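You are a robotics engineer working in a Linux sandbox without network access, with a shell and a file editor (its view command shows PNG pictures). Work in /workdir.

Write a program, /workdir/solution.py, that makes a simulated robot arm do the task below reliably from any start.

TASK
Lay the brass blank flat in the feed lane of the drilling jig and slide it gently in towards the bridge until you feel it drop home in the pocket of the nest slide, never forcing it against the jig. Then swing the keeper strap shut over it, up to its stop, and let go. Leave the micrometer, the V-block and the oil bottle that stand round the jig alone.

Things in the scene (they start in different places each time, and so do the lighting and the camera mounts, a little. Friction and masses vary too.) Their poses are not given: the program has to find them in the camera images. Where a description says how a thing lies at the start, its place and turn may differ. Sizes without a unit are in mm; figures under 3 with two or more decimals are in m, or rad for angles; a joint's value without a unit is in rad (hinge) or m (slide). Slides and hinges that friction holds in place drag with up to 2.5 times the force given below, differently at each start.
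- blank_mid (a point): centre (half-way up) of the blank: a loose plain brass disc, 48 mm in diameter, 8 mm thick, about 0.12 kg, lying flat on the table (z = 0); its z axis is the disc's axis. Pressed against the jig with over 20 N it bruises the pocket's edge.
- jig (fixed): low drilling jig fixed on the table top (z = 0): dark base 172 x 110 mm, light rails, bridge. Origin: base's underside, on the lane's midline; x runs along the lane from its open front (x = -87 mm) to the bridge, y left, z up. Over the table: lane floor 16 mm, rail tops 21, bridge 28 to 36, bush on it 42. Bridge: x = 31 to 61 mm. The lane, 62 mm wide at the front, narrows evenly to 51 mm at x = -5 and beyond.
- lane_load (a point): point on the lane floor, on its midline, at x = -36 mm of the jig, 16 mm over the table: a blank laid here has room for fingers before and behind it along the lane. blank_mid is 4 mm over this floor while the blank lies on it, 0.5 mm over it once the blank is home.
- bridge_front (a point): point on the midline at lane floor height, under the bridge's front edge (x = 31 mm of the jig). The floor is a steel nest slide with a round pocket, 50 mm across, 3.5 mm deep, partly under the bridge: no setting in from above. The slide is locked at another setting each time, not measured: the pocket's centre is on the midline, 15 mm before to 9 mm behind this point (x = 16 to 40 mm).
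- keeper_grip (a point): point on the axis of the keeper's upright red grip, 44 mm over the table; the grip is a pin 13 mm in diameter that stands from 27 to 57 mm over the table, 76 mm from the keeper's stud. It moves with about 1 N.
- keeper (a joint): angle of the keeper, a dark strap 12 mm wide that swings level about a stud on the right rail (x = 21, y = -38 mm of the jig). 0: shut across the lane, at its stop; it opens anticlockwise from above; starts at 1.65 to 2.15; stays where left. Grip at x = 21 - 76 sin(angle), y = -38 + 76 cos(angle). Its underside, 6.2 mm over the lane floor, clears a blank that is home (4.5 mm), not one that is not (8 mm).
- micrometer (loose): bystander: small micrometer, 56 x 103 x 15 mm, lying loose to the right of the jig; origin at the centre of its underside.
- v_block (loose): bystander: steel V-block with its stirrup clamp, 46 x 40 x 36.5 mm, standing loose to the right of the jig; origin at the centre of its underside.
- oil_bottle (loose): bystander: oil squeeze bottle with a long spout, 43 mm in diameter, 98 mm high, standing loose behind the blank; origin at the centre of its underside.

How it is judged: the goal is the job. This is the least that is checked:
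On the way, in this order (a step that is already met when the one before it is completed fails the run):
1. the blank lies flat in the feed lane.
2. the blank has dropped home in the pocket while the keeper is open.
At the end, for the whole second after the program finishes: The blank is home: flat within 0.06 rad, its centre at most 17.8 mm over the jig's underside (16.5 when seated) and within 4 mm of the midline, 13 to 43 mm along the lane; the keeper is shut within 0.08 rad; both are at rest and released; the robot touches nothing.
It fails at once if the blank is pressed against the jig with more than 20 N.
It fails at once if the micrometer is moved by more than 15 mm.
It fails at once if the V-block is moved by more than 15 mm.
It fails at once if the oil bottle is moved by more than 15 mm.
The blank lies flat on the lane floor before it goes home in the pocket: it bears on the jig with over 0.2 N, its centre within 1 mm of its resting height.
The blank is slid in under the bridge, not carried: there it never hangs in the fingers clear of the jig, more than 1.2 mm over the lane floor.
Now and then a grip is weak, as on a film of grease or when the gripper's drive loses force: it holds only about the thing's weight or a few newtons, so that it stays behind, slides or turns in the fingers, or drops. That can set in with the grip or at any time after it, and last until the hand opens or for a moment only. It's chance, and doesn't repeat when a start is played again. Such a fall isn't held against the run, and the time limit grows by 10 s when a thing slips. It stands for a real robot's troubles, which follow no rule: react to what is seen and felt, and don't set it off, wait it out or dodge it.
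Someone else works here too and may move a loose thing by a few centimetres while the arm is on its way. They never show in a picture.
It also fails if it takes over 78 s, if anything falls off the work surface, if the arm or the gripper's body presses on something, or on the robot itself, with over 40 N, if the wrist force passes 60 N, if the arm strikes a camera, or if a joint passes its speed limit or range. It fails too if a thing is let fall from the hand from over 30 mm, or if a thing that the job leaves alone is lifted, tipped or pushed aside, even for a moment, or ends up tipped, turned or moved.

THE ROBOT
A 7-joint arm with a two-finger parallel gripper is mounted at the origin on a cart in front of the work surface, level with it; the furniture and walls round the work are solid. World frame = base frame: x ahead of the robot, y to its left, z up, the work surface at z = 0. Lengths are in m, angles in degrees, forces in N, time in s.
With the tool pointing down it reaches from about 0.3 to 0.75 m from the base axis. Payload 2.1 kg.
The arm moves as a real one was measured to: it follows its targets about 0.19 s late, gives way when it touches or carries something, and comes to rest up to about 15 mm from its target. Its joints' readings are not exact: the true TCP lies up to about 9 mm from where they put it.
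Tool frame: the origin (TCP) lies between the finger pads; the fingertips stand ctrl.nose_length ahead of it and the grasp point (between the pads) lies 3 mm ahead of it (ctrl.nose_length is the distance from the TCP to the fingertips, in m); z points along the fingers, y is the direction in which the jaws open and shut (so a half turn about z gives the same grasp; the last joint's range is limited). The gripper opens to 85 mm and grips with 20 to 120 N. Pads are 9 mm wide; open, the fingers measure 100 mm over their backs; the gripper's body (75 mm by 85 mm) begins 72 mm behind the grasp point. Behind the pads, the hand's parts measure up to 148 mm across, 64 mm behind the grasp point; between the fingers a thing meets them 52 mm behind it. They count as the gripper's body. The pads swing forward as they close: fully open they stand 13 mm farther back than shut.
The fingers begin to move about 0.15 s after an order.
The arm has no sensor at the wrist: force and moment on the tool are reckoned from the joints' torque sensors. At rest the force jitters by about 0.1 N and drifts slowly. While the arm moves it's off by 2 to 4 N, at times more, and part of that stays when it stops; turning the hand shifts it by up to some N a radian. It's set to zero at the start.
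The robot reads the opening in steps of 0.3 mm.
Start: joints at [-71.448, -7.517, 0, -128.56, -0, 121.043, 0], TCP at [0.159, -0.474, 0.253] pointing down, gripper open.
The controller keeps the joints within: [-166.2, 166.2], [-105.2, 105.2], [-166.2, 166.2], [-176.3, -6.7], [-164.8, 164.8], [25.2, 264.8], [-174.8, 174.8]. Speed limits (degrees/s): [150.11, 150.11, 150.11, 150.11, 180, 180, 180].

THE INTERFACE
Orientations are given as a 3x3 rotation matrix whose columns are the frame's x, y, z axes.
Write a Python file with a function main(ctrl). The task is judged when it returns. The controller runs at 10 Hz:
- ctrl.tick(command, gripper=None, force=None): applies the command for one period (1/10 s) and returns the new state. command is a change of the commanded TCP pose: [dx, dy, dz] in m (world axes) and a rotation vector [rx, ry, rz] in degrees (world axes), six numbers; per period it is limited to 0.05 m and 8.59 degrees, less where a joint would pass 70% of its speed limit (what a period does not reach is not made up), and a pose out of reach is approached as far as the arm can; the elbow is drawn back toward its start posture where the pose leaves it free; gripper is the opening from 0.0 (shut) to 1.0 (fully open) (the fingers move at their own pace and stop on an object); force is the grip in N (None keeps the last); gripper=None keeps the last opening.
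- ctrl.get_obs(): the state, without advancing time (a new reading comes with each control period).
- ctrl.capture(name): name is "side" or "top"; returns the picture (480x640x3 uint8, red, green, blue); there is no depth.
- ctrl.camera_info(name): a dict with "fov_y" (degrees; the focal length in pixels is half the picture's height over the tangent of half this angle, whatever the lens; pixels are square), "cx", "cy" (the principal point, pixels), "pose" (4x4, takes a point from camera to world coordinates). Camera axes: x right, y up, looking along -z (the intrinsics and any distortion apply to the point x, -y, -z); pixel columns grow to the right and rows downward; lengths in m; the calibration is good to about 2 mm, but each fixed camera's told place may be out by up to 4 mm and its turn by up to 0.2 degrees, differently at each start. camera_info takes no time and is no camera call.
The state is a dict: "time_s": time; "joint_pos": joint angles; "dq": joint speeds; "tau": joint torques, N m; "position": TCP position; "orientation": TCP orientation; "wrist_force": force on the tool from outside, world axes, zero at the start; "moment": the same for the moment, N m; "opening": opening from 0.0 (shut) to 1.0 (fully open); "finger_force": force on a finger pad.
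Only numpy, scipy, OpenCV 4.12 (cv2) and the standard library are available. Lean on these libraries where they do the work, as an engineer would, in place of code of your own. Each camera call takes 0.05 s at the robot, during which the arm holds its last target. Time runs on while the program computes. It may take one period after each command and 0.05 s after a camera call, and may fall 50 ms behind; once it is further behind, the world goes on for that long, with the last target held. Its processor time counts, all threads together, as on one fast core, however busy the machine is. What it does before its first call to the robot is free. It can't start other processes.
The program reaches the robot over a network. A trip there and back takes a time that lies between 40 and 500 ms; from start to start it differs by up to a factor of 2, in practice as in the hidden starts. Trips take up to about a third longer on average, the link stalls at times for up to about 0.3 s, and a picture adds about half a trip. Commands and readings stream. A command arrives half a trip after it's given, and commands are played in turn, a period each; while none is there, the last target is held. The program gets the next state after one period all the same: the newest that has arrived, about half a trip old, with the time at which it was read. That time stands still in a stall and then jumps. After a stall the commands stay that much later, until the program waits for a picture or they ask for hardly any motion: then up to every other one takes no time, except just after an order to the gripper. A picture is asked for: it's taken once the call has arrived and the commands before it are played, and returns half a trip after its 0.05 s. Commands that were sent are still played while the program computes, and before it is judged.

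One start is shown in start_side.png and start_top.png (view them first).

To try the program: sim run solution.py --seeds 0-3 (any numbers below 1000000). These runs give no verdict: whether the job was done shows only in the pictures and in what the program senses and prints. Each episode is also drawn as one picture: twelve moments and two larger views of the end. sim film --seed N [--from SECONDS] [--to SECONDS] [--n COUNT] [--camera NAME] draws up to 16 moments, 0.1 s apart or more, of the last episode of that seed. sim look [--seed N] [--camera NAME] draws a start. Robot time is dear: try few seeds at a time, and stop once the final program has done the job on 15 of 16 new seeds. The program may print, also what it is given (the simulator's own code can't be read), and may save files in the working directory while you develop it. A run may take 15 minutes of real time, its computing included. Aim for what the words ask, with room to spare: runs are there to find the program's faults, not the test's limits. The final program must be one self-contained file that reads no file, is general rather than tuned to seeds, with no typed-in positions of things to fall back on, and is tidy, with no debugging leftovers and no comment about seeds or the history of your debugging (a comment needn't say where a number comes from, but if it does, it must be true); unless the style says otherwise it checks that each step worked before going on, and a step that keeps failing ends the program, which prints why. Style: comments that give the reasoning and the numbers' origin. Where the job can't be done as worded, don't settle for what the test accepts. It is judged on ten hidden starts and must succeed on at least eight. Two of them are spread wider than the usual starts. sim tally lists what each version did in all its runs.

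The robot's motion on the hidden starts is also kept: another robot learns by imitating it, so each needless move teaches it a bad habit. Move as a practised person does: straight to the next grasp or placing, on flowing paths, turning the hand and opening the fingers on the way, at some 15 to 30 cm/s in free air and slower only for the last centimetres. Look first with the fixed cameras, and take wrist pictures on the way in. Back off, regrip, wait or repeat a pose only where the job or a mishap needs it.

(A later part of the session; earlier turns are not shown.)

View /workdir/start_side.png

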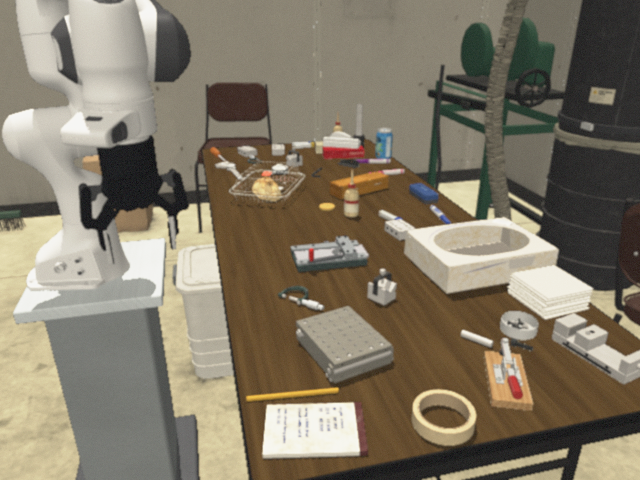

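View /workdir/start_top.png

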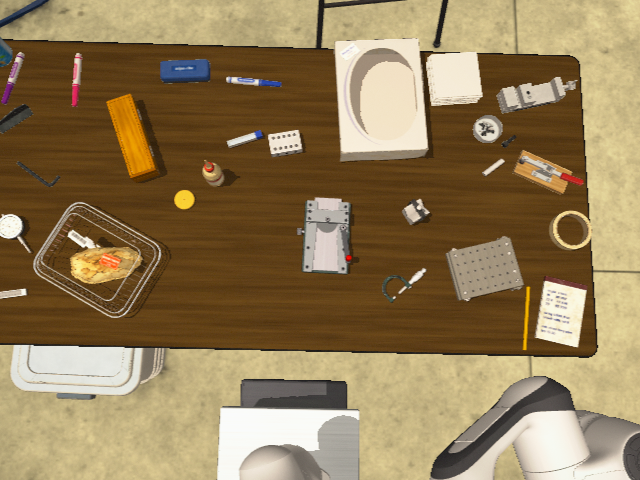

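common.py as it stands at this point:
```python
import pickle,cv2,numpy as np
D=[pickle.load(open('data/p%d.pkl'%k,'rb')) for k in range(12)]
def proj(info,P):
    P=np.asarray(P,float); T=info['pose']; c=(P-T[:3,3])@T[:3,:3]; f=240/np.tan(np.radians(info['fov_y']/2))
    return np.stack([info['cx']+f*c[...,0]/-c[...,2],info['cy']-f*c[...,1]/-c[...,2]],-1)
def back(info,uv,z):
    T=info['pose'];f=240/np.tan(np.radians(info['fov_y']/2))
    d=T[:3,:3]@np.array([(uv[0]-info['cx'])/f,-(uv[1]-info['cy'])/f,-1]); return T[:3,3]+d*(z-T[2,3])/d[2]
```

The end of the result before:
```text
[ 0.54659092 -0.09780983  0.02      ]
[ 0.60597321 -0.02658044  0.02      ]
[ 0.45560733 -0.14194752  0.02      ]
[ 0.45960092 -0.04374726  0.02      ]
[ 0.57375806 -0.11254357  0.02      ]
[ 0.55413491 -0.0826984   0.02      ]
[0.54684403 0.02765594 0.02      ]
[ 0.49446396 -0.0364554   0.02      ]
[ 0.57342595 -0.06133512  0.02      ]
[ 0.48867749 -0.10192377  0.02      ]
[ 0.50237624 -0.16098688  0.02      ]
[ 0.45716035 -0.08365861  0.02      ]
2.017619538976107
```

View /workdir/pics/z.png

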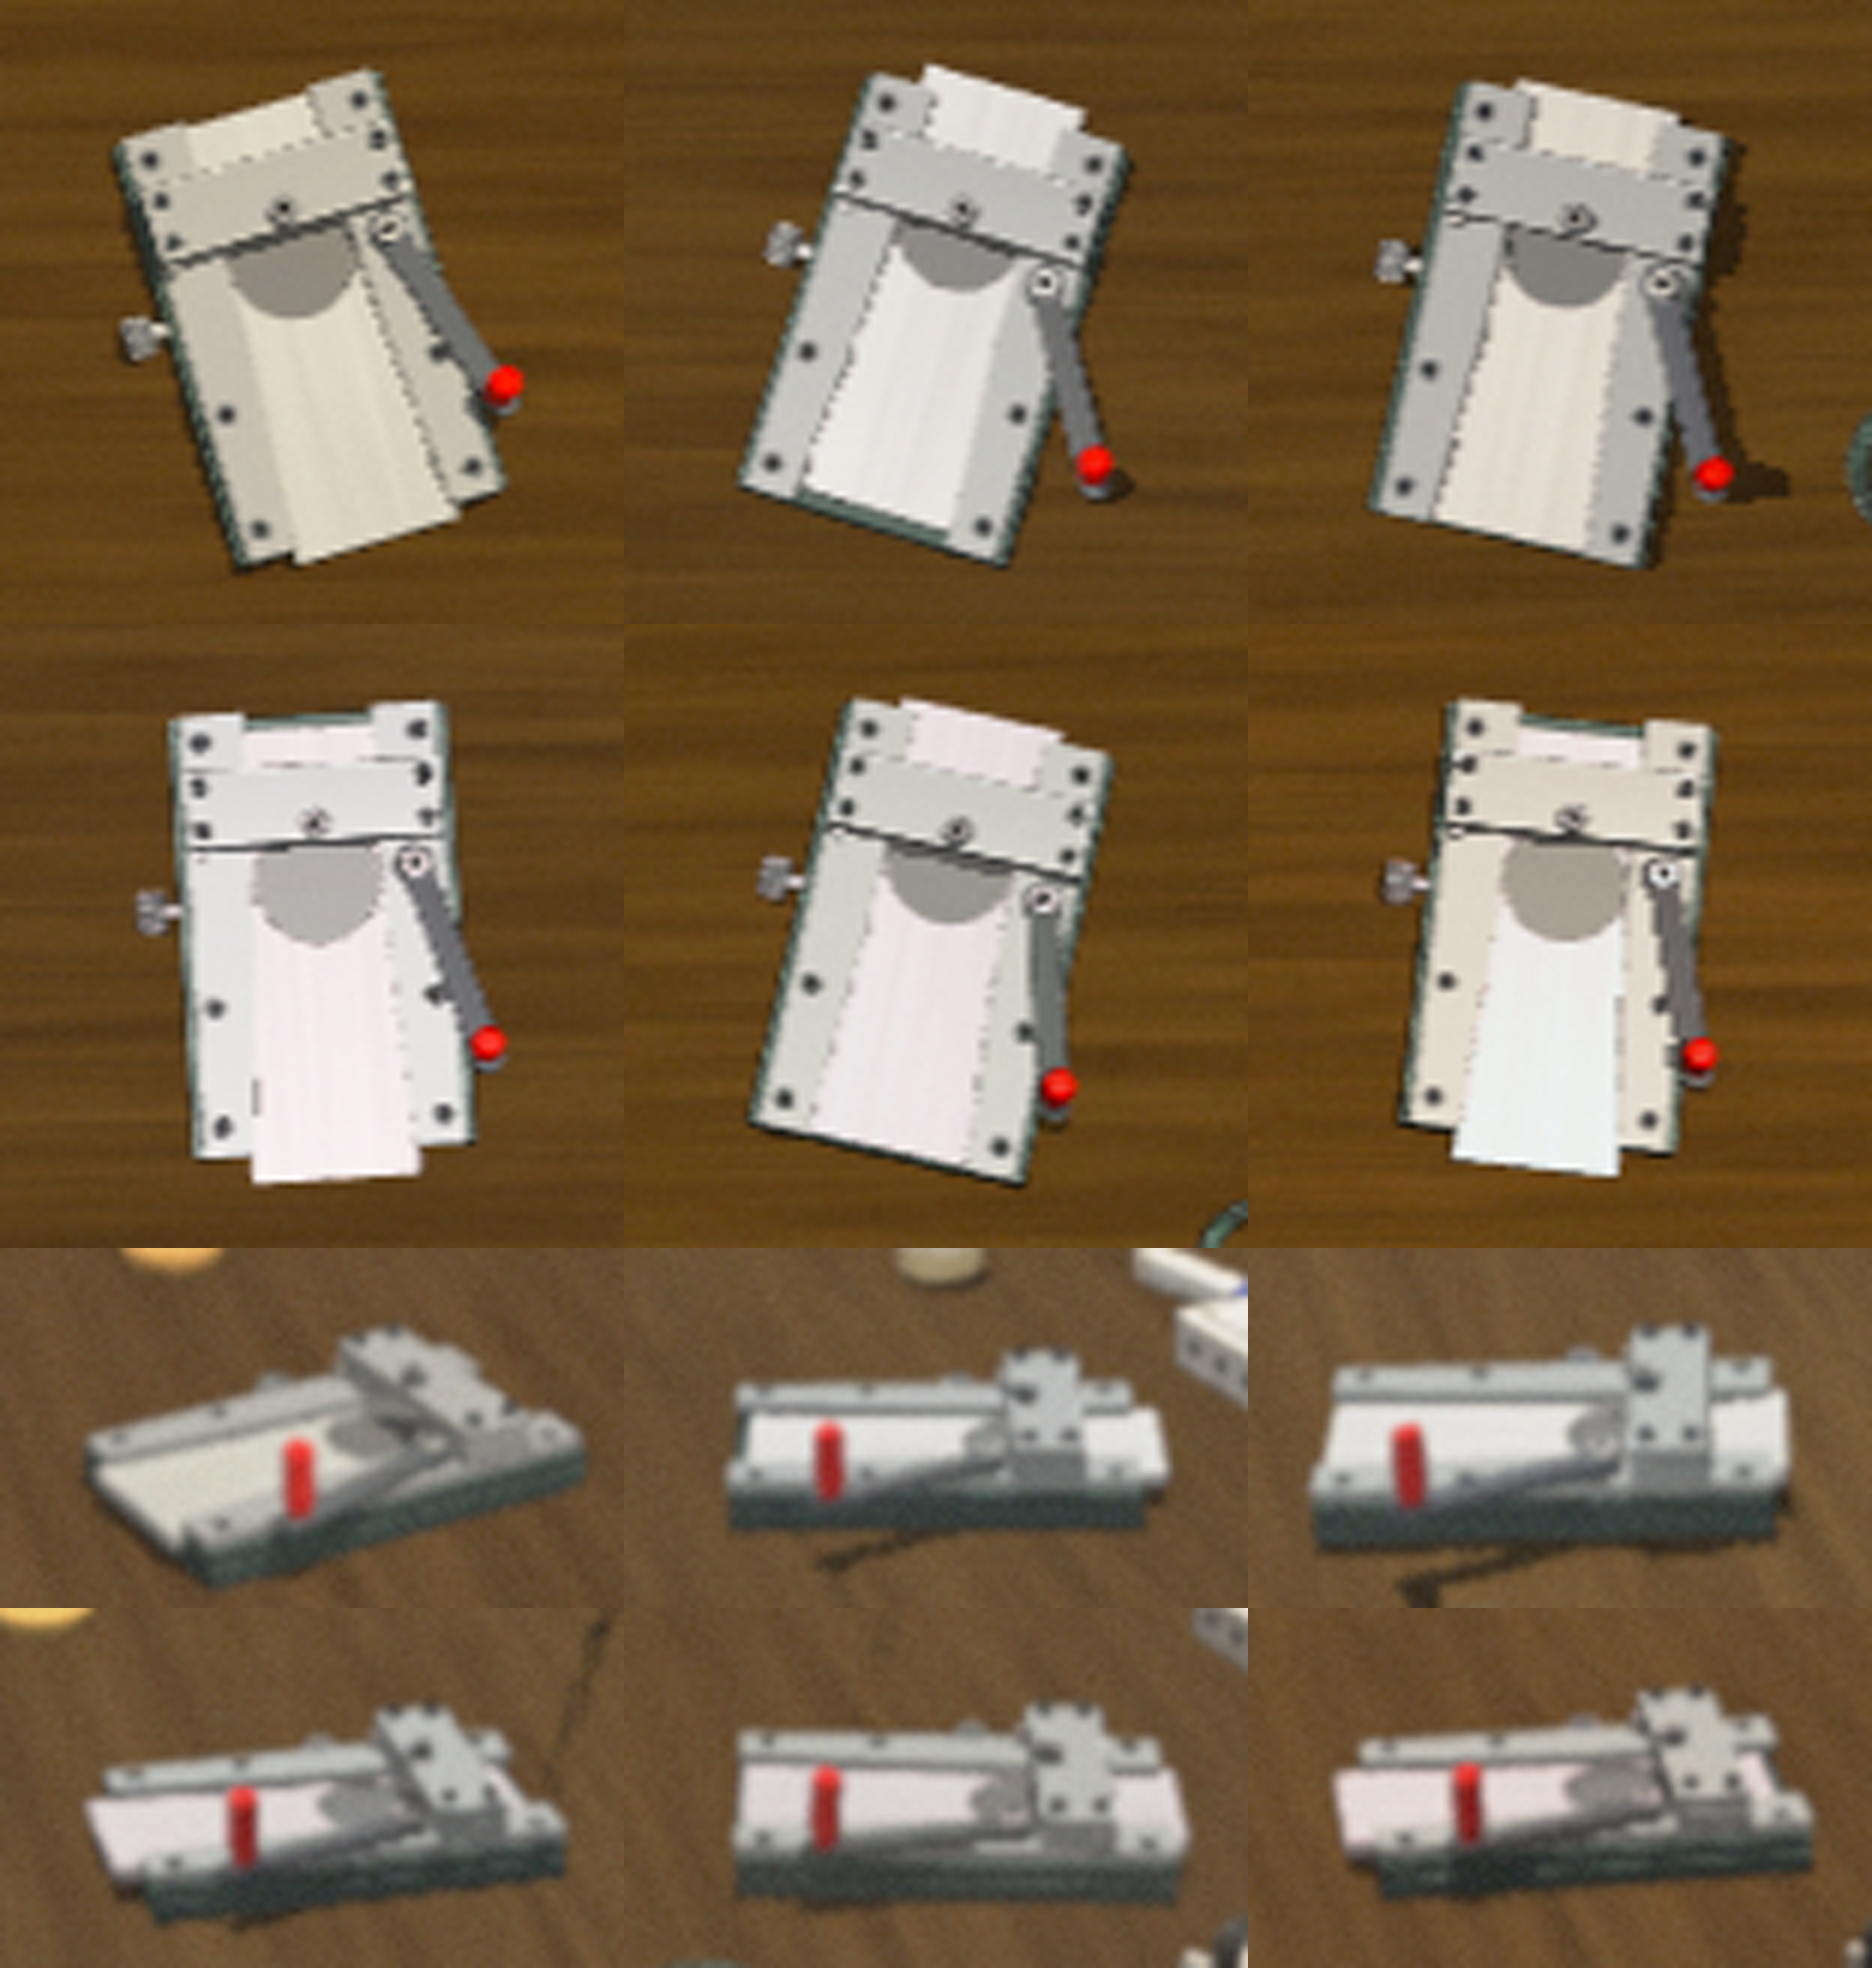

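```bash
cd /workdir; cat > fitj.py <<'E'
from common import *
from scipy.optimize import least_squares
from scipy import ndimage as ni
c=[(335,228),(313,217),(358,272),(316,271),(340,232),(330,235),(281,232),(302,255),(318,228),(346,263),(356,253),(333,282)]
def W(p,L):
    L=np.asarray(L,float);cs,sn=np.cos(p[2]),np.sin(p[2])
    return np.stack([p[0]+cs*L[...,0]-sn*L[...,1],p[1]+sn*L[...,0]+cs*L[...,1],L[...,2]],-1)
# rough from zoom of start 3
d=D[3]; px=np.array([(200,742),(418,728),(199,787),(423,773),(202,831),(428,816),(215,1008),(434,993),(222,1127),(443,1113),(414,862),(315,822)],float)
px[:,1]-=624; uv=(px+.5)/6-.5+np.array(c[3])-52
zs=[.021,.021,.036,.036,.036,.036,.021,.021,.021,.021,.029,.042]
P=np.array([back(d['top_info'],u,z) for u,z in zip(uv,zs)])
v=P[0]+P[1]-P[8]-P[9]; a=np.arctan2(v[1],v[0]); R=np.array([[np.cos(a),-np.sin(a),0],[np.sin(a),np.cos(a),0],[0,0,1]])
L=P@R; L[:,1]-=L[:10,1].mean(); L[:,0]-=L[10,0]-.021; print((L*1000).round(1))
L=L[:10]
poses=[];obs=[]
for d,p in zip(D,c):
    g=d['top'][...,2].astype(np.float32); bh=cv2.morphologyEx(g,cv2.MORPH_BLACKHAT,np.ones((5,5),np.uint8)); s=cv2.GaussianBlur(bh,(0,0),1.0)
    C=back(d['top_info'],p,.02);best=(0,)
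    for a in np.radians(np.arange(-30,30,1.)):
        gx,gy=np.meshgrid(np.arange(-.012,.012,.001),np.arange(-.012,.012,.001))
        Q=W((0,0,a),L)[None]+np.stack([C[0]+gx.ravel(),C[1]+gy.ravel(),0*gx.ravel()],-1)[:,None]
        u=proj(d['top_info'],Q); sc=ni.map_coordinates(s,[u[...,1],u[...,0]],order=1).sum(1);i=sc.argmax()
        if sc[i]>best[0]:best=(sc[i],C[0]+gx.ravel()[i],C[1]+gy.ravel()[i],a)
    u=proj(d['top_info'],W(best[1:],L));o=[]
    for q in u:
        for _ in range(5):
            i,j=np.round(q).astype(int);yy,xx=np.mgrid[j-3:j+4,i-3:i+4];w=bh[yy,xx]*np.exp(-((xx-q[0])**2+(yy-q[1])**2)/(2*1.4**2));q=np.array([(w*xx).sum(),(w*yy).sum()])/w.sum()
        o.append(q)
    poses.append(best[1:]);obs.append(o)
def mk(x):
    return np.array([[x[2*i],s*x[2*i+1],zs[2*i]] for i in range(5) for s in (1,-1)])
def f(x):
    M=mk(x);return np.concatenate([(proj(d['top_info'],W(x[10+3*k:13+3*k],M))-obs[k]).ravel() for k,d in enumerate(D)]+[[1e4*(x[0]-L[0,0])]])
r=least_squares(f,np.r_[L[::2,:2].ravel(),np.ravel(poses)],loss='soft_l1',f_scale=.3);print(mk(r.x)*1000,r.fun.std())
poses=r.x[10:].reshape(-1,3);print(poses);np.save('data/poses.npy',poses)
out=[]
for z in (.021,.036):
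    X,Y=np.meshgrid(np.arange(.11,-.11,-.00025),np.arange(.08,-.08,-.00025),indexing='ij');acc=0
    for d,p in zip(D,poses):
        u=proj(d['top_info'],W(p,np.stack([X,Y,X*0+z],-1))).astype(np.float32);acc=acc+cv2.remap(d['top'],u[...,0],u[...,1],cv2.INTER_CUBIC).astype(float)/12
    acc=acc.astype(np.uint8)
    for x in (-87,85,31,61,21): r_=int((110-x)*4); acc[r_,::6]=(255,0,0)
    for y in (55,-55,0,-38,25.5,-25.5): acc[::6,int((80-y)*4)]=(255,0,0)
    out.append(acc)
cv2.imwrite('pics/z.png',np.hstack(out)[...,::-1])
E
python3 fitj.py
```

View /workdir/pics/z.png

```text
[[ 74.1  42.6  21. ]
 [ 74.5 -42.9  21. ]
 [ 54.2  43.6  36. ]
 [ 54.5 -43.   36. ]
 [ 37.1  43.4  36. ]
 [ 37.7 -43.9  36. ]
 [-30.1  42.6  21. ]
 [-29.4 -42.3  21. ]
 [-75.9  42.5  21. ]
 [-75.7 -42.7  21. ]
 [ 21.  -37.6  29. ]
 [ 37.2  -0.2  42. ]]
[[ 74.09630593  42.47308614  21.        ]
 [ 74.09630593 -42.47308614  21.        ]
 [ 54.70497857  43.37541709  36.        ]
 [ 54.70497857 -43.37541709  36.        ]
 [ 36.89697334  43.39721236  36.        ]
 [ 36.89697334 -43.39721236  36.        ]
 [-29.83052398  42.34767462  21.        ]
 [-29.83052398 -42.34767462  21.        ]
 [-75.83732492  42.4507924   21.        ]
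 [-75.83732492 -42.4507924   21.        ]] 0.09835849388669553
[[ 0.54803926 -0.09577879  0.26843065]
 [ 0.60732165 -0.02516687 -0.29216193]
 [ 0.45428766 -0.13783855 -0.24767632]
 [ 0.46507566 -0.04597494  0.0500074 ]
 [ 0.57571003 -0.11086394 -0.25469226]
 [ 0.56173506 -0.08223437 -0.12939518]
 [ 0.54369179  0.02941111 -0.07425441]
 [ 0.49725154 -0.03199428 -0.16357352]
 [ 0.57448621 -0.0587175   0.17076851]
 [ 0.48876697 -0.09823984  0.16585639]
 [ 0.50351107 -0.16228715 -0.21201432]
 [ 0.46002588 -0.08312415 -0.28419672]]
```

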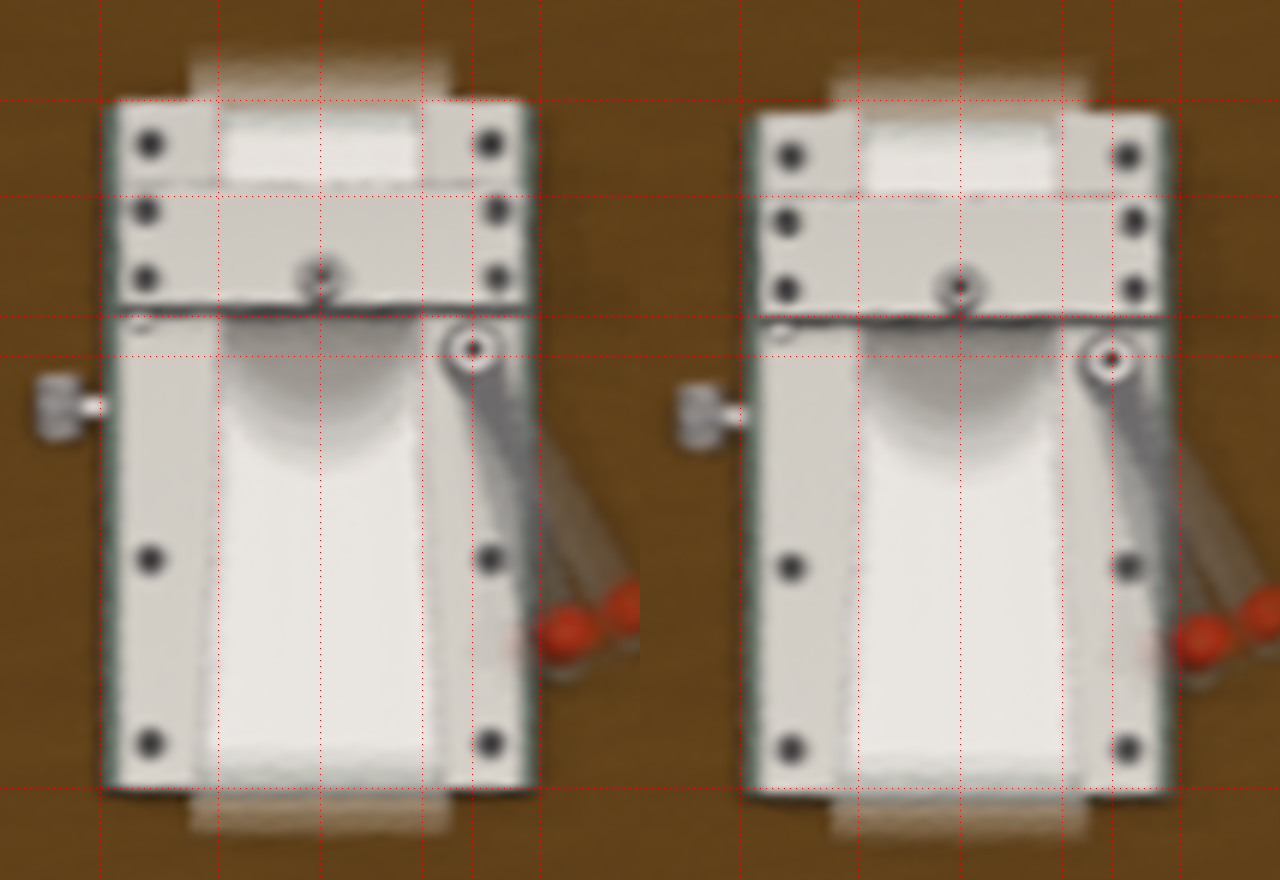

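```bash
cd /workdir; cat > exp1.py <<'E'
import numpy as np, cv2, pickle
from scipy.spatial.transform import Rotation as Ro
def back(info,uv,z):
    T=info['pose'];f=240/np.tan(np.radians(info['fov_y']/2))
    d=T[:3,:3]@np.array([(uv[0]-info['cx'])/f,-(uv[1]-info['cy'])/f,-1]); return T[:3,3]+d*(z-T[2,3])/d[2]
def Rz(a): return Ro.from_euler('z',a)*Ro.from_euler('x',np.pi)
def main(ctrl):
    o=ctrl.get_obs(); S=dict(p=np.array([.159,-.474,.253]),a=np.radians(-71.448)); log=[]; pics={}
    def cap(tag):
        pics[tag]=(ctrl.capture('top'),ctrl.capture('side'),ctrl.get_obs())
    def tick(p,a,g=None,f=None,tag=''):
        o=ctrl.tick(np.r_[p-S['p'],0,0,np.degrees(a-S['a'])],g,f);S['p']=np.array(p,float);S['a']=a;log.append((tag,S['p'],a,o));return o
    def move(p,a,T,g=None,tag=''):
        p0,a0=S['p'],S['a'];n=int(T*10)
        for i in range(1,n+1):
            s=i/n;s=s*s*(3-2*s);o=tick(p0+(np.array(p)-p0)*s,a0+(a-a0)*s,g,None,tag)
        return o
    def hold(n,g=None,f=None,tag='hold'):
        for i in range(n):o=tick(S['p'],S['a'],g,f,tag)
        return o
    try:
        cap('start'); B=back(ctrl.camera_info('top'),(227,235.5),.008);print(B)
        move([B[0],B[1],.09],0,3.2,tag='transit');hold(10);cap('pre')
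        move([B[0],B[1],.035],0,1,tag='down');o=hold(8);f0=o['wrist_force'];cap('low')
        for i in range(60):
            o=tick(S['p']-[0,0,.001],0,tag='touch')
            if o['wrist_force'][2]-f0[2]>10:break
        hold(8);cap('touch')
        move(S['p']+[0,0,.025],0,1,tag='up');hold(8)
        for g in (.8,.6,.3,0.): pass
        move(S['p']+[0,0,.05],0,1,tag='up');hold(6)
        for ax in range(3):
            for sg in (1,-1):
                for i in range(15): tick(S['p']+np.eye(3)[ax]*.001*sg,0,tag='creep%d'%ax)
                hold(5)
        J=np.array([.548,-.0958]);a=.268;e=np.array([np.cos(a),np.sin(a)])
        move([*(J-.05*e),.075],a-np.pi/2,2,g=.56,tag='tojig');hold(8);cap('jig')
        hold(8,g=0);cap('jigshut');f0=ctrl.get_obs()['wrist_force']
        for i in range(60):
            o=tick(S['p']-[0,0,.0015],S['a'],tag='touch')
            if o['wrist_force'][2]-f0[2]>8:break
        hold(8);cap('jigtouch')
        move(S['p']+[0,0,.03],S['a'],1,tag='up');hold(5)
    finally:
        pickle.dump((log,pics,ctrl.camera_info('top'),ctrl.camera_info('side')),open('data/e1.pkl','wb'))
E
sim run exp1.py --seeds 0; cat > show.py <<'E'
import pickle,numpy as np,cv2
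from scipy.spatial.transform import Rotation as Ro
np.set_printoptions(precision=1,suppress=True,linewidth=200,floatmode='fixed')
log,pics,_,_=pickle.load(open('data/e1.pkl','rb'))
for t,p,a,o in log:
    e=(Ro.from_matrix(o['orientation'])*(Ro.from_euler('z',a)*Ro.from_euler('x',np.pi)).inv()).as_rotvec(degrees=True)
    print(t[:6],'%.2f'%o['time_s'],p*1e3,(o['position']-p)*1e3,e,o['wrist_force'],'%.2f'%o['opening'])
k=['pre','touch','jig','jigtouch']
cv2.imwrite('pics/z.png',np.vstack([np.hstack([cv2.resize(pics[n][0][120:360,140:460],None,fx=2,fy=2,interpolation=cv2.INTER_CUBIC),cv2.resize(pics[n][1][170:290,240:400],None,fx=4,fy=4,interpolation=cv2.INTER_CUBIC)]) for n in k])[...,::-1])
E
python3 show.py > out.txt; head -170 out.txt
```

```bash
cd /workdir; tail -n +171 out.txt
```

View /workdir/pics/z.png

```text
seed 0: ran (41.33 s)
  peaks (forces smoothed over 0.04 s; joint_speed as a share of its limit): {'wrist_N': 13.15, 'joint_speed': 0.26}
  printed:
    [0.56328887 0.17480519 0.008     ]
seed 0 drawn, picture: /workdir/pics/film_13_0.png
1 run
transi 0.47 [ 160.2 -472.1  252.5] [-1.4 -1.0 -0.1] [ 0.1  0.0 -0.2] [-0.1 -0.1 -0.0] 1.00
transi 0.57 [ 163.5 -466.7  251.2] [-4.8 -6.4  1.3] [ 0.1  0.0 -0.8] [-0.0 -0.1 -0.1] 1.00
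transi 0.68 [ 169.0 -458.0  249.0] [-10.3 -15.0   3.3] [ 0.1  0.0 -1.8] [-0.1 -0.3  0.1] 1.00
transi 0.78 [ 176.4 -446.1  246.0] [-17.1 -25.6   5.1] [ 0.3  0.1 -3.0] [-1.2  0.1 -0.0] 1.00
transi 0.88 [ 185.5 -431.4  242.3] [-23.4 -36.4   6.0] [ 0.6  0.3 -4.1] [-1.3 -0.8  0.9] 1.00
transi 0.97 [ 196.3 -414.1  238.0] [-29.1 -46.8   6.9] [ 1.0  0.5 -5.2] [-1.0 -0.7 -0.9] 1.00
transi 1.07 [ 208.6 -394.4  233.0] [-32.5 -54.8   7.7] [ 1.2  0.8 -5.9] [-2.0 -1.6 -0.3] 1.00
transi 1.18 [ 222.2 -372.6  227.5] [-36.0 -62.6   9.4] [ 1.3  1.1 -6.5] [-1.4 -0.9 -0.0] 1.00
transi 1.27 [ 237.0 -348.9  221.6] [-39.0 -69.2  11.3] [ 1.2  1.2 -7.0] [-1.9 -1.1  1.3] 1.00
transi 1.38 [ 252.8 -323.5  215.2] [-41.5 -74.5  13.3] [ 1.2  1.3 -7.5] [-2.4 -0.8 -1.8] 1.00
transi 1.48 [ 269.5 -296.7  208.5] [-43.7 -78.9  15.0] [ 1.2  1.3 -7.9] [-3.0 -0.6 -0.8] 1.00
transi 1.57 [ 286.9 -268.7  201.4] [-45.7 -82.4  16.4] [ 1.2  1.4 -8.2] [-2.7 -0.5  0.3] 1.00
transi 1.67 [ 305.0 -239.8  194.2] [-48.8 -87.3  18.1] [ 1.1  1.3 -8.6] [-3.5  1.1 -1.0] 1.00
transi 1.77 [ 323.4 -210.1  186.7] [-49.1 -87.0  18.5] [ 1.1  1.4 -8.6] [-2.5 -0.8 -0.4] 1.00
transi 1.88 [ 342.2 -180.0  179.1] [-50.6 -88.4  19.3] [ 0.9  1.4 -8.8] [-2.6 -0.1 -1.3] 1.00
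transi 1.98 [ 361.1 -149.6  171.5] [-51.9 -89.0  20.0] [ 0.7  1.3 -8.9] [-2.5  0.0 -0.1] 1.00
transi 2.08 [ 380.1 -119.2  163.9] [-53.2 -89.3  20.7] [ 0.5  1.3 -9.0] [-4.2 -1.0 -0.3] 1.00
transi 2.17 [398.8 -89.1 156.3] [-55.1 -89.0  22.4] [ 0.1  1.1 -9.0] [-3.8 -0.4 -0.9] 1.00
transi 2.27 [417.3 -59.4 148.8] [-56.8 -88.6  24.5] [-0.4  0.9 -9.0] [-5.6 -0.6  0.3] 1.00
transi 2.37 [435.4 -30.5 141.6] [-60.4 -90.4  25.6] [-0.8  0.6 -9.1] [-4.5 -1.9 -1.5] 1.00
transi 2.48 [452.8  -2.5 134.5] [-61.0 -85.7  24.5] [-1.0  0.3 -8.8] [-4.4 -1.5 -1.1] 1.00
transi 2.58 [469.5  24.3 127.8] [-61.3 -82.3  24.3] [-0.8  0.1 -8.7] [-4.6 -1.8  0.2] 1.00
transi 2.67 [485.3  49.7 121.4] [-60.5 -79.5  24.3] [-0.8 -0.0 -8.4] [-4.9 -0.3 -0.4] 1.00
transi 2.77 [500.1  73.4 115.5] [-58.6 -76.5  24.1] [-0.9 -0.1 -7.9] [-5.8 -0.4 -0.5] 1.00
transi 2.88 [513.7  95.2 110.0] [-56.0 -72.6  23.4] [-0.9 -0.1 -7.4] [-4.3 -0.9 -1.0] 1.00
transi 2.97 [526.0 114.9 105.0] [-54.0 -69.7  22.8] [-0.8 -0.1 -7.0] [-5.0 -0.9 -0.9] 1.00
transi 3.07 [536.8 132.2 100.7] [-49.9 -63.4  21.1] [-0.7 -0.0 -6.3] [-3.8 -2.4 -0.8] 1.00
transi 3.17 [545.9 146.9  97.0] [-43.7 -53.1  18.6] [-0.4 -0.1 -5.3] [-5.8 -1.5  0.3] 1.00
transi 3.27 [553.3 158.8  94.0] [-39.0 -45.5  16.5] [-0.0 -0.3 -4.6] [-6.0 -1.8  0.4] 1.00
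transi 3.38 [558.7 167.5  91.8] [-31.6 -34.6  13.0] [ 0.4 -0.5 -3.5] [-5.5 -2.1 -0.3] 1.00
transi 3.48 [562.1 172.9  90.5] [-24.6 -24.9   9.4] [ 0.7 -0.7 -2.6] [-6.4 -1.4  0.3] 1.00
transi 3.58 [563.3 174.8  90.0] [-17.6 -14.9   5.5] [ 1.0 -0.7 -1.6] [-6.4 -1.8 -1.0] 1.00
hold 3.67 [563.3 174.8  90.0] [-12.0  -6.8   2.2] [ 1.1 -0.6 -0.9] [-6.1 -2.0 -0.4] 1.00
hold 3.77 [563.3 174.8  90.0] [-7.4 -0.9 -0.4] [ 1.1 -0.6 -0.5] [-5.8 -2.8 -0.8] 1.00
hold 3.87 [563.3 174.8  90.0] [-5.0  1.0 -1.6] [ 0.9 -0.6 -0.4] [-6.6 -2.9 -0.4] 1.00
hold 3.97 [563.3 174.8  90.0] [-3.5  0.5 -2.1] [ 0.7 -0.7 -0.3] [-7.0 -2.0 -0.4] 1.00
hold 4.08 [563.3 174.8  90.0] [-2.4 -0.7 -2.5] [ 0.4 -0.8 -0.4] [-6.9 -0.6 -0.2] 1.00
hold 4.17 [563.3 174.8  90.0] [-1.7 -1.8 -2.9] [ 0.1 -0.8 -0.4] [-6.2 -0.5 -0.3] 1.00
hold 4.27 [563.3 174.8  90.0] [-1.4 -2.3 -3.4] [-0.0 -0.8 -0.4] [-5.2 -1.0 -0.5] 1.00
hold 4.38 [563.3 174.8  90.0] [-1.2 -2.3 -3.9] [-0.1 -0.8 -0.4] [-5.9 -1.2 -1.2] 1.00
hold 4.47 [563.3 174.8  90.0] [-1.1 -2.2 -4.3] [-0.1 -0.8 -0.4] [-5.6 -1.3 -1.0] 1.00
hold 4.58 [563.3 174.8  90.0] [-1.0 -2.1 -4.7] [-0.1 -0.7 -0.4] [-5.7 -1.6 -0.7] 1.00
down 5.12 [563.3 174.8  88.5] [-0.5 -1.6 -4.0] [-0.2 -0.6 -0.4] [-6.5 -1.9 -0.7] 1.00
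down 5.22 [563.3 174.8  84.3] [-0.4 -1.8  0.2] [-0.2 -0.6 -0.4] [-6.7 -2.2 -0.3] 1.00
down 5.31 [563.3 174.8  78.1] [-0.5 -2.1  6.2] [-0.2 -0.6 -0.4] [-6.1 -1.9 -0.8] 1.00
down 5.41 [563.3 174.8  70.6] [-0.5 -2.7 13.2] [-0.3 -0.6 -0.4] [-6.1 -1.6 -0.3] 1.00
down 5.52 [563.3 174.8  62.5] [-0.9 -3.2 20.0] [-0.4 -0.5 -0.4] [-5.5 -2.4 -0.1] 1.00
down 5.62 [563.3 174.8  54.4] [-2.4 -3.8 24.6] [-0.6 -0.2 -0.4] [-6.2 -1.7  0.6] 1.00
down 5.71 [563.3 174.8  46.9] [-4.0 -4.2 26.6] [-0.8  0.2 -0.4] [-4.3 -2.9 -0.0] 1.00
down 5.82 [563.3 174.8  40.7] [-4.7 -4.2 24.4] [-0.9  0.4 -0.4] [-6.1 -0.8  0.0] 1.00
down 5.91 [563.3 174.8  36.5] [-5.1 -4.2 20.5] [-0.8  0.5 -0.4] [-5.4 -2.6  0.6] 1.00
down 6.02 [563.3 174.8  35.0] [-5.5 -4.3 13.0] [-0.8  0.6 -0.4] [-5.8 -0.9 -0.4] 1.00
hold 6.12 [563.3 174.8  35.0] [-5.9 -4.4  6.0] [-0.8  0.6 -0.4] [-5.5 -1.1 -1.4] 1.00
hold 6.21 [563.3 174.8  35.0] [-6.2 -4.4  1.6] [-0.8  0.7 -0.4] [-4.3 -2.5 -0.4] 1.00
hold 6.32 [563.3 174.8  35.0] [-6.4 -4.4 -0.7] [-0.8  0.7 -0.4] [-5.0 -1.5 -0.4] 1.00
hold 6.42 [563.3 174.8  35.0] [-6.2 -4.3 -1.0] [-0.7  0.7 -0.4] [-4.9 -1.7 -0.1] 1.00
hold 6.52 [563.3 174.8  35.0] [-6.2 -4.1 -1.2] [-0.7  0.7 -0.4] [-5.0 -1.7  0.1] 1.00
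hold 6.62 [563.3 174.8  35.0] [-6.2 -4.1 -1.4] [-0.7  0.7 -0.4] [-5.2 -1.5  0.2] 1.00
hold 6.71 [563.3 174.8  35.0] [-6.1 -4.0 -1.5] [-0.7  0.7 -0.4] [-5.1 -1.3  0.0] 1.00
hold 6.82 [563.3 174.8  35.0] [-6.1 -4.0 -1.6] [-0.7  0.7 -0.4] [-5.5 -1.3 -0.1] 1.00
touch 7.33 [563.3 174.8  34.0] [-5.9 -3.8 -0.8] [-0.7  0.7 -0.4] [-5.7 -1.1 -0.2] 1.00
touch 7.44 [563.3 174.8  33.0] [-5.9 -3.9  0.2] [-0.7  0.7 -0.4] [-5.5 -1.3 -0.3] 1.00
touch 7.54 [563.3 174.8  32.0] [-5.8 -4.0  1.1] [-0.7  0.7 -0.4] [-5.1 -0.8 -0.2] 1.00
touch 7.64 [563.3 174.8  31.0] [-5.7 -4.1  2.1] [-0.7  0.7 -0.4] [-4.9 -0.7 -0.4] 1.00
touch 7.74 [563.3 174.8  30.0] [-5.6 -4.2  3.0] [-0.7  0.7 -0.4] [-4.8 -0.5 -0.5] 1.00
touch 7.84 [563.3 174.8  29.0] [-5.6 -4.1  3.9] [-0.7  0.6 -0.4] [-4.7 -0.6 -0.3] 1.00
touch 7.93 [563.3 174.8  28.0] [-5.6 -4.0  4.5] [-0.7  0.6 -0.4] [-4.3 -0.6 -0.6] 1.00
touch 8.04 [563.3 174.8  27.0] [-5.6 -3.9  4.7] [-0.7  0.6 -0.4] [-4.4 -0.6  0.1] 1.00
touch 8.14 [563.3 174.8  26.0] [-5.6 -3.9  4.7] [-0.7  0.6 -0.4] [-4.6 -0.6  0.4] 1.00
touch 8.24 [563.3 174.8  25.0] [-5.7 -4.0  4.6] [-0.7  0.6 -0.4] [-5.3 -1.6  0.7] 1.00
touch 8.34 [563.3 174.8  24.0] [-5.8 -4.0  4.5] [-0.7  0.6 -0.4] [-5.7 -2.1  1.6] 1.00
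touch 8.43 [563.3 174.8  23.0] [-5.8 -4.0  4.5] [-0.7  0.6 -0.4] [-5.9 -2.1  1.3] 1.00
touch 8.54 [563.3 174.8  22.0] [-5.9 -4.0  4.4] [-0.7  0.7 -0.4] [-5.2 -1.5  1.0] 1.00
touch 8.64 [563.3 174.8  21.0] [-6.0 -4.0  4.4] [-0.7  0.7 -0.4] [-5.7 -1.9  0.8] 1.00
touch 8.74 [563.3 174.8  20.0] [-6.0 -4.0  4.5] [-0.7  0.7 -0.4] [-5.5 -1.8  0.6] 1.00
touch 8.84 [563.3 174.8  19.0] [-6.1 -4.0  4.5] [-0.7  0.7 -0.4] [-5.4 -1.5  0.7] 1.00
touch 8.94 [563.3 174.8  18.0] [-6.1 -4.0  4.6] [-0.7  0.7 -0.4] [-5.9 -1.8  0.7] 1.00
touch 9.04 [563.3 174.8  17.0] [-6.2 -4.0  4.6] [-0.7  0.7 -0.4] [-6.3 -2.6  0.4] 1.00
touch 9.14 [563.3 174.8  16.0] [-6.3 -4.0  4.6] [-0.7  0.7 -0.4] [-6.2 -2.5  0.4] 1.00
touch 9.23 [563.3 174.8  15.0] [-6.3 -4.0  4.7] [-0.7  0.7 -0.4] [-6.4 -2.5  1.0] 1.00
touch 9.33 [563.3 174.8  14.0] [-6.4 -4.0  4.7] [-0.7  0.7 -0.4] [-5.7 -2.0  1.4] 1.00
touch 9.44 [563.3 174.8  13.0] [-6.5 -4.0  4.6] [-0.7  0.7 -0.4] [-6.1 -2.0  0.6] 1.00
touch 9.54 [563.3 174.8  12.0] [-6.6 -4.0  4.7] [-0.7  0.7 -0.4] [-5.3 -2.6  0.1] 1.00
touch 9.64 [563.3 174.8  11.0] [-6.7 -4.1  4.6] [-0.6  0.7 -0.4] [-5.6 -3.0  0.5] 1.00
touch 9.74 [563.3 174.8  10.0] [-6.7 -4.0  4.7] [-0.6  0.7 -0.4] [-5.6 -3.3  0.3] 1.00
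touch 9.84 [563.3 174.8   9.0] [-6.8 -4.1  4.9] [-0.6  0.7 -0.4] [-5.2 -3.3  1.0] 1.00
touch 9.94 [563.3 174.8   8.0] [-6.9 -4.1  4.9] [-0.6  0.7 -0.4] [-5.4 -3.5  1.7] 1.00
touch 10.04 [563.3 174.8   7.0] [-6.9 -4.1  5.1] [-0.6  0.7 -0.4] [-7.7 -4.1  5.8] 1.00
touch 10.14 [563.3 174.8   6.0] [-6.8 -4.1  6.1] [-0.6  0.7 -0.3] [-7.1 -3.3  4.4] 1.00
touch 10.23 [563.3 174.8   5.0] [-6.9 -4.1  7.0] [-0.6  0.7 -0.3] [-6.8 -3.5  3.9] 1.00
touch 10.33 [563.3 174.8   4.0] [-6.8 -4.1  8.1] [-0.6  0.7 -0.3] [-6.8 -3.5  4.4] 1.00
touch 10.43 [563.3 174.8   3.0] [-6.8 -4.1  9.0] [-0.6  0.7 -0.3] [-7.0 -3.6  4.8] 1.00
touch 10.54 [563.3 174.8   2.0] [-6.8 -4.1 10.0] [-0.6  0.7 -0.3] [-7.2 -3.4  5.3] 1.00
touch 10.64 [563.3 174.8   1.0] [-6.8 -4.1 11.0] [-0.6  0.7 -0.2] [-7.3 -3.6  5.7] 1.00
touch 10.73 [563.3 174.8  -0.0] [-6.8 -4.1 12.0] [-0.6  0.7 -0.2] [-7.6 -3.6  6.3] 1.00
touch 10.84 [563.3 174.8  -1.0] [-6.8 -4.1 12.9] [-0.6  0.7 -0.2] [-7.8 -3.6  7.4] 1.00
touch 10.94 [563.3 174.8  -2.0] [-6.8 -4.1 13.9] [-0.6  0.7 -0.2] [-8.1 -3.7  7.8] 1.00
touch 11.03 [563.3 174.8  -3.0] [-6.8 -4.1 14.9] [-0.6  0.7 -0.2] [-8.2 -3.8  8.2] 1.00
touch 11.14 [563.3 174.8  -4.0] [-6.8 -4.1 15.9] [-0.6  0.7 -0.2] [-8.7 -4.0  8.9] 1.00
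touch 11.24 [563.3 174.8  -5.0] [-6.7 -4.1 16.9] [-0.5  0.7 -0.1] [-9.0 -4.2  9.1] 1.00
touch 11.34 [563.3 174.8  -6.0] [-6.7 -4.1 17.8] [-0.5  0.7 -0.1] [-9.5 -4.1  9.7] 1.00
touch 11.44 [563.3 174.8  -7.0] [-6.7 -4.1 18.8] [-0.5  0.7 -0.1] [-9.6 -4.3 10.3] 1.00
hold 11.53 [563.3 174.8  -7.0] [-6.7 -4.1 18.8] [-0.5  0.7 -0.1] [-9.9 -4.3 11.1] 1.00
hold 11.63 [563.3 174.8  -7.0] [-6.7 -4.1 18.8] [-0.5  0.7 -0.1] [-10.1  -4.4  11.7] 1.00
hold 11.74 [563.3 174.8  -7.0] [-6.7 -4.1 18.7] [-0.5  0.7 -0.0] [-10.0  -4.4  11.7] 1.00
hold 11.83 [563.3 174.8  -7.0] [-6.7 -4.1 18.7] [-0.5  0.7 -0.0] [-9.9 -4.4 11.7] 1.00
hold 11.94 [563.3 174.8  -7.0] [-6.7 -4.1 18.7] [-0.5  0.7 -0.0] [-9.8 -4.3 11.8] 1.00
hold 12.03 [563.3 174.8  -7.0] [-6.7 -4.2 18.7] [-0.5  0.7 -0.0] [-9.8 -4.5 11.8] 1.00
hold 12.14 [563.3 174.8  -7.0] [-6.7 -4.1 18.7] [-0.5  0.7 -0.0] [-9.9 -4.5 11.9] 1.00
hold 12.24 [563.3 174.8  -7.0] [-6.6 -4.2 18.7] [-0.5  0.7 -0.0] [-9.9 -4.5 12.0] 1.00
up 12.80 [563.3 174.8  -6.3] [-6.7 -4.1 18.0] [-0.5  0.7 -0.0] [-9.9 -4.3 12.4] 1.00
up 12.90 [563.3 174.8  -4.4] [-6.7 -4.1 16.1] [-0.5  0.7 -0.0] [-9.9 -4.3 12.4] 1.00
up 13.00 [563.3 174.8  -1.6] [-6.6 -4.2 13.3] [-0.5  0.7 -0.0] [-9.8 -4.4 12.4] 1.00
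up 13.09 [563.3 174.8   1.8] [-6.6 -4.2  9.9] [-0.5  0.7 -0.0] [-9.8 -4.3 12.3] 1.00
up 13.20 [563.3 174.8   5.5] [-6.6 -4.2  6.2] [-0.5  0.7 -0.0] [-9.9 -4.4 12.2] 1.00
up 13.29 [563.3 174.8   9.2] [-6.6 -4.1  2.5] [-0.5  0.7  0.0] [-10.3  -4.8  11.4] 1.00
up 13.40 [563.3 174.8  12.6] [-6.5 -4.2 -0.7] [-0.5  0.7  0.0] [-10.3  -4.4   9.3] 1.00
up 13.50 [563.3 174.8  15.4] [-6.5 -4.1 -3.4] [-0.5  0.7  0.0] [-10.1  -4.0   7.3] 1.00
up 13.60 [563.3 174.8  17.3] [-6.4 -4.1 -5.3] [-0.5  0.7  0.0] [-9.7 -3.9  5.5] 1.00
up 13.70 [563.3 174.8  18.0] [-6.4 -4.1 -5.9] [-0.5  0.6  0.0] [-9.3 -3.9  3.9] 1.00
hold 13.80 [563.3 174.8  18.0] [-6.3 -4.0 -5.8] [-0.5  0.6  0.1] [-7.6 -3.2  1.8] 1.00
hold 13.89 [563.3 174.8  18.0] [-5.5 -3.7 -5.3] [-0.5  0.5  0.0] [-6.6 -1.1  0.5] 1.00
hold 14.00 [563.3 174.8  18.0] [-4.1 -3.3 -4.3] [-0.4  0.4 -0.0] [-7.0 -1.2  0.1] 1.00
hold 14.10 [563.3 174.8  18.0] [-3.5 -3.1 -3.9] [-0.4  0.3 -0.0] [-7.3 -1.3 -0.2] 1.00
hold 14.20 [563.3 174.8  18.0] [-3.5 -3.0 -3.9] [-0.4  0.3 -0.0] [-7.3 -1.3 -0.4] 1.00
hold 14.29 [563.3 174.8  18.0] [-3.5 -3.1 -3.9] [-0.4  0.3 -0.0] [-7.4 -1.3 -0.5] 1.00
hold 14.40 [563.3 174.8  18.0] [-3.5 -3.0 -3.9] [-0.4  0.3 -0.0] [-7.3 -1.5 -0.4] 1.00
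hold 14.50 [563.3 174.8  18.0] [-3.5 -3.1 -3.9] [-0.4  0.3 -0.1] [-7.3 -1.4 -0.3] 1.00
up 14.59 [563.3 174.8  19.4] [-3.4 -3.0 -5.3] [-0.4  0.3 -0.1] [-7.3 -1.5 -0.5] 1.00
up 14.69 [563.3 174.8  23.2] [-3.5 -3.1 -9.1] [-0.4  0.3 -0.1] [-7.3 -1.5 -0.5] 1.00
up 14.80 [563.3 174.8  28.8] [ -3.4  -3.0 -14.6] [-0.4  0.3 -0.1] [-7.2 -1.7 -0.6] 1.00
up 14.90 [563.3 174.8  35.6] [ -2.8  -2.8 -21.0] [-0.4  0.3 -0.1] [-6.7 -2.0 -0.7] 1.00
up 15.00 [563.3 174.8  43.0] [ -1.4  -2.4 -26.8] [-0.4  0.1 -0.1] [-7.0 -1.6 -1.7] 1.00
up 15.09 [563.3 174.8  50.4] [  0.4  -1.9 -30.9] [-0.3 -0.2 -0.1] [-7.0 -2.0 -0.6] 1.00
up 15.20 [563.3 174.8  57.2] [  2.6  -1.4 -31.6] [-0.2 -0.6 -0.1] [-5.8 -2.7 -0.6] 1.00
up 15.30 [563.3 174.8  62.8] [  3.5  -1.2 -29.9] [-0.2 -0.7 -0.1] [-5.0 -3.1 -1.8] 1.00
up 15.39 [563.3 174.8  66.6] [  4.1  -1.1 -26.3] [-0.2 -0.8 -0.1] [-6.0 -2.2 -2.2] 1.00
up 15.50 [563.3 174.8  68.0] [  4.5  -0.9 -19.2] [-0.2 -0.8 -0.2] [-6.5 -2.3 -1.4] 1.00
hold 15.60 [563.3 174.8  68.0] [  4.7  -0.9 -12.7] [-0.2 -0.9 -0.2] [-4.9 -2.4 -1.6] 1.00
hold 15.70 [563.3 174.8  68.0] [ 4.9 -0.8 -8.2] [-0.2 -0.9 -0.2] [-3.9 -0.7 -1.0] 1.00
hold 15.79 [563.3 174.8  68.0] [ 4.9 -0.8 -6.2] [-0.2 -0.9 -0.2] [-4.6 -0.8 -2.1] 1.00
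hold 15.90 [563.3 174.8  68.0] [ 4.8 -0.8 -5.9] [-0.2 -0.9 -0.2] [-5.3 -0.9 -2.3] 1.00
hold 15.99 [563.3 174.8  68.0] [ 4.7 -0.9 -6.0] [-0.2 -0.9 -0.2] [-5.3 -0.6 -2.1] 1.00
hold 16.10 [563.3 174.8  68.0] [ 4.7 -0.9 -6.0] [-0.2 -0.9 -0.2] [-5.1 -0.5 -2.0] 1.00
creep0 16.20 [564.3 174.8  68.0] [ 3.6 -0.9 -6.0] [-0.2 -0.9 -0.2] [-5.2 -0.6 -2.1] 1.00
creep0 16.30 [565.3 174.8  68.0] [ 2.6 -1.0 -6.0] [-0.2 -0.9 -0.2] [-5.3 -0.7 -2.1] 1.00
creep0 16.40 [566.3 174.8  68.0] [ 1.6 -1.0 -6.0] [-0.2 -0.9 -0.2] [-5.5 -0.7 -2.1] 1.00
creep0 16.50 [567.3 174.8  68.0] [ 0.7 -1.2 -6.0] [-0.2 -0.9 -0.2] [-4.9 -0.4 -2.2] 1.00
creep0 16.60 [568.3 174.8  68.0] [-0.2 -1.4 -6.0] [-0.2 -0.9 -0.3] [-4.9 -0.3 -2.0] 1.00
creep0 16.70 [569.3 174.8  68.0] [-1.2 -1.7 -6.0] [-0.2 -0.9 -0.3] [-5.5 -0.1 -2.2] 1.00
creep0 16.80 [570.3 174.8  68.0] [-2.1 -1.9 -6.0] [-0.3 -0.9 -0.3] [-5.3 -0.2 -2.6] 1.00
creep0 16.89 [571.3 174.8  68.0] [-2.8 -2.1 -5.8] [-0.3 -0.9 -0.3] [-4.9 -0.8 -2.0] 1.00
creep0 16.99 [572.3 174.8  68.0] [-3.3 -2.2 -5.3] [-0.3 -0.9 -0.3] [-5.1 -1.7 -2.2] 1.00
creep0 17.10 [573.3 174.8  68.0] [-3.5 -2.3 -4.6] [-0.3 -0.9 -0.4] [-5.3 -1.1 -1.2] 1.00
creep0 17.20 [574.3 174.8  68.0] [-3.9 -2.4 -3.9] [-0.3 -0.9 -0.4] [-5.8 -1.3 -1.6] 1.00
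creep0 17.30 [575.3 174.8  68.0] [-4.2 -2.5 -3.2] [-0.3 -0.9 -0.4] [-5.7 -1.8 -1.8] 1.00
creep0 17.39 [576.3 174.8  68.0] [-4.6 -2.5 -2.6] [-0.3 -1.0 -0.4] [-5.6 -2.8 -1.8] 1.00
creep0 17.50 [577.3 174.8  68.0] [-5.0 -2.6 -1.9] [-0.3 -1.0 -0.4] [-6.5 -4.0 -2.4] 1.00
creep0 17.60 [578.3 174.8  68.0] [-5.3 -2.7 -1.3] [-0.3 -1.0 -0.4] [-7.1 -3.4 -3.6] 1.00
hold 17.70 [578.3 174.8  68.0] [-4.7 -2.8 -0.7] [-0.3 -1.0 -0.4] [-7.4 -2.8 -3.1] 1.00
hold 17.80 [578.3 174.8  68.0] [-3.9 -2.8 -0.4] [-0.3 -1.0 -0.4] [-7.6 -1.8 -2.4] 1.00
hold 17.90 [578.3 174.8  68.0] [-3.0 -2.8 -0.4] [-0.3 -1.0 -0.4] [-7.1 -1.6 -2.8] 1.00
hold 18.00 [578.3 174.8  68.0] [-2.6 -2.7 -0.6] [-0.3 -1.0 -0.4] [-6.7 -1.8 -1.5] 1.00
hold 18.09 [578.3 174.8  68.0] [-2.4 -2.7 -0.8] [-0.3 -1.0 -0.4] [-6.4 -1.8 -1.2] 1.00
creep0 18.20 [577.3 174.8  68.0] [-1.4 -2.7 -0.9] [-0.3 -1.0 -0.4] [-6.3 -1.7 -1.6] 1.00
creep0 18.30 [576.3 174.8  68.0] [-0.4 -2.7 -1.0] [-0.3 -1.0 -0.4] [-6.2 -1.9 -1.4] 1.00
creep0 18.39 [575.3 174.8  68.0] [ 0.7 -2.7 -0.9] [-0.3 -1.0 -0.4] [-6.3 -2.1 -1.5] 1.00
creep0 18.49 [574.3 174.8  68.0] [ 1.6 -2.7 -1.0] [-0.3 -1.0 -0.4] [-6.2 -2.0 -1.4] 1.00
creep0 18.59 [573.3 174.8  68.0] [ 2.7 -2.7 -0.9] [-0.3 -1.0 -0.4] [-6.2 -2.0 -1.3] 1.00
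creep0 18.69 [572.3 174.8  68.0] [ 3.6 -2.7 -0.9] [-0.3 -1.0 -0.4] [-6.3 -2.0 -1.4] 1.00
```

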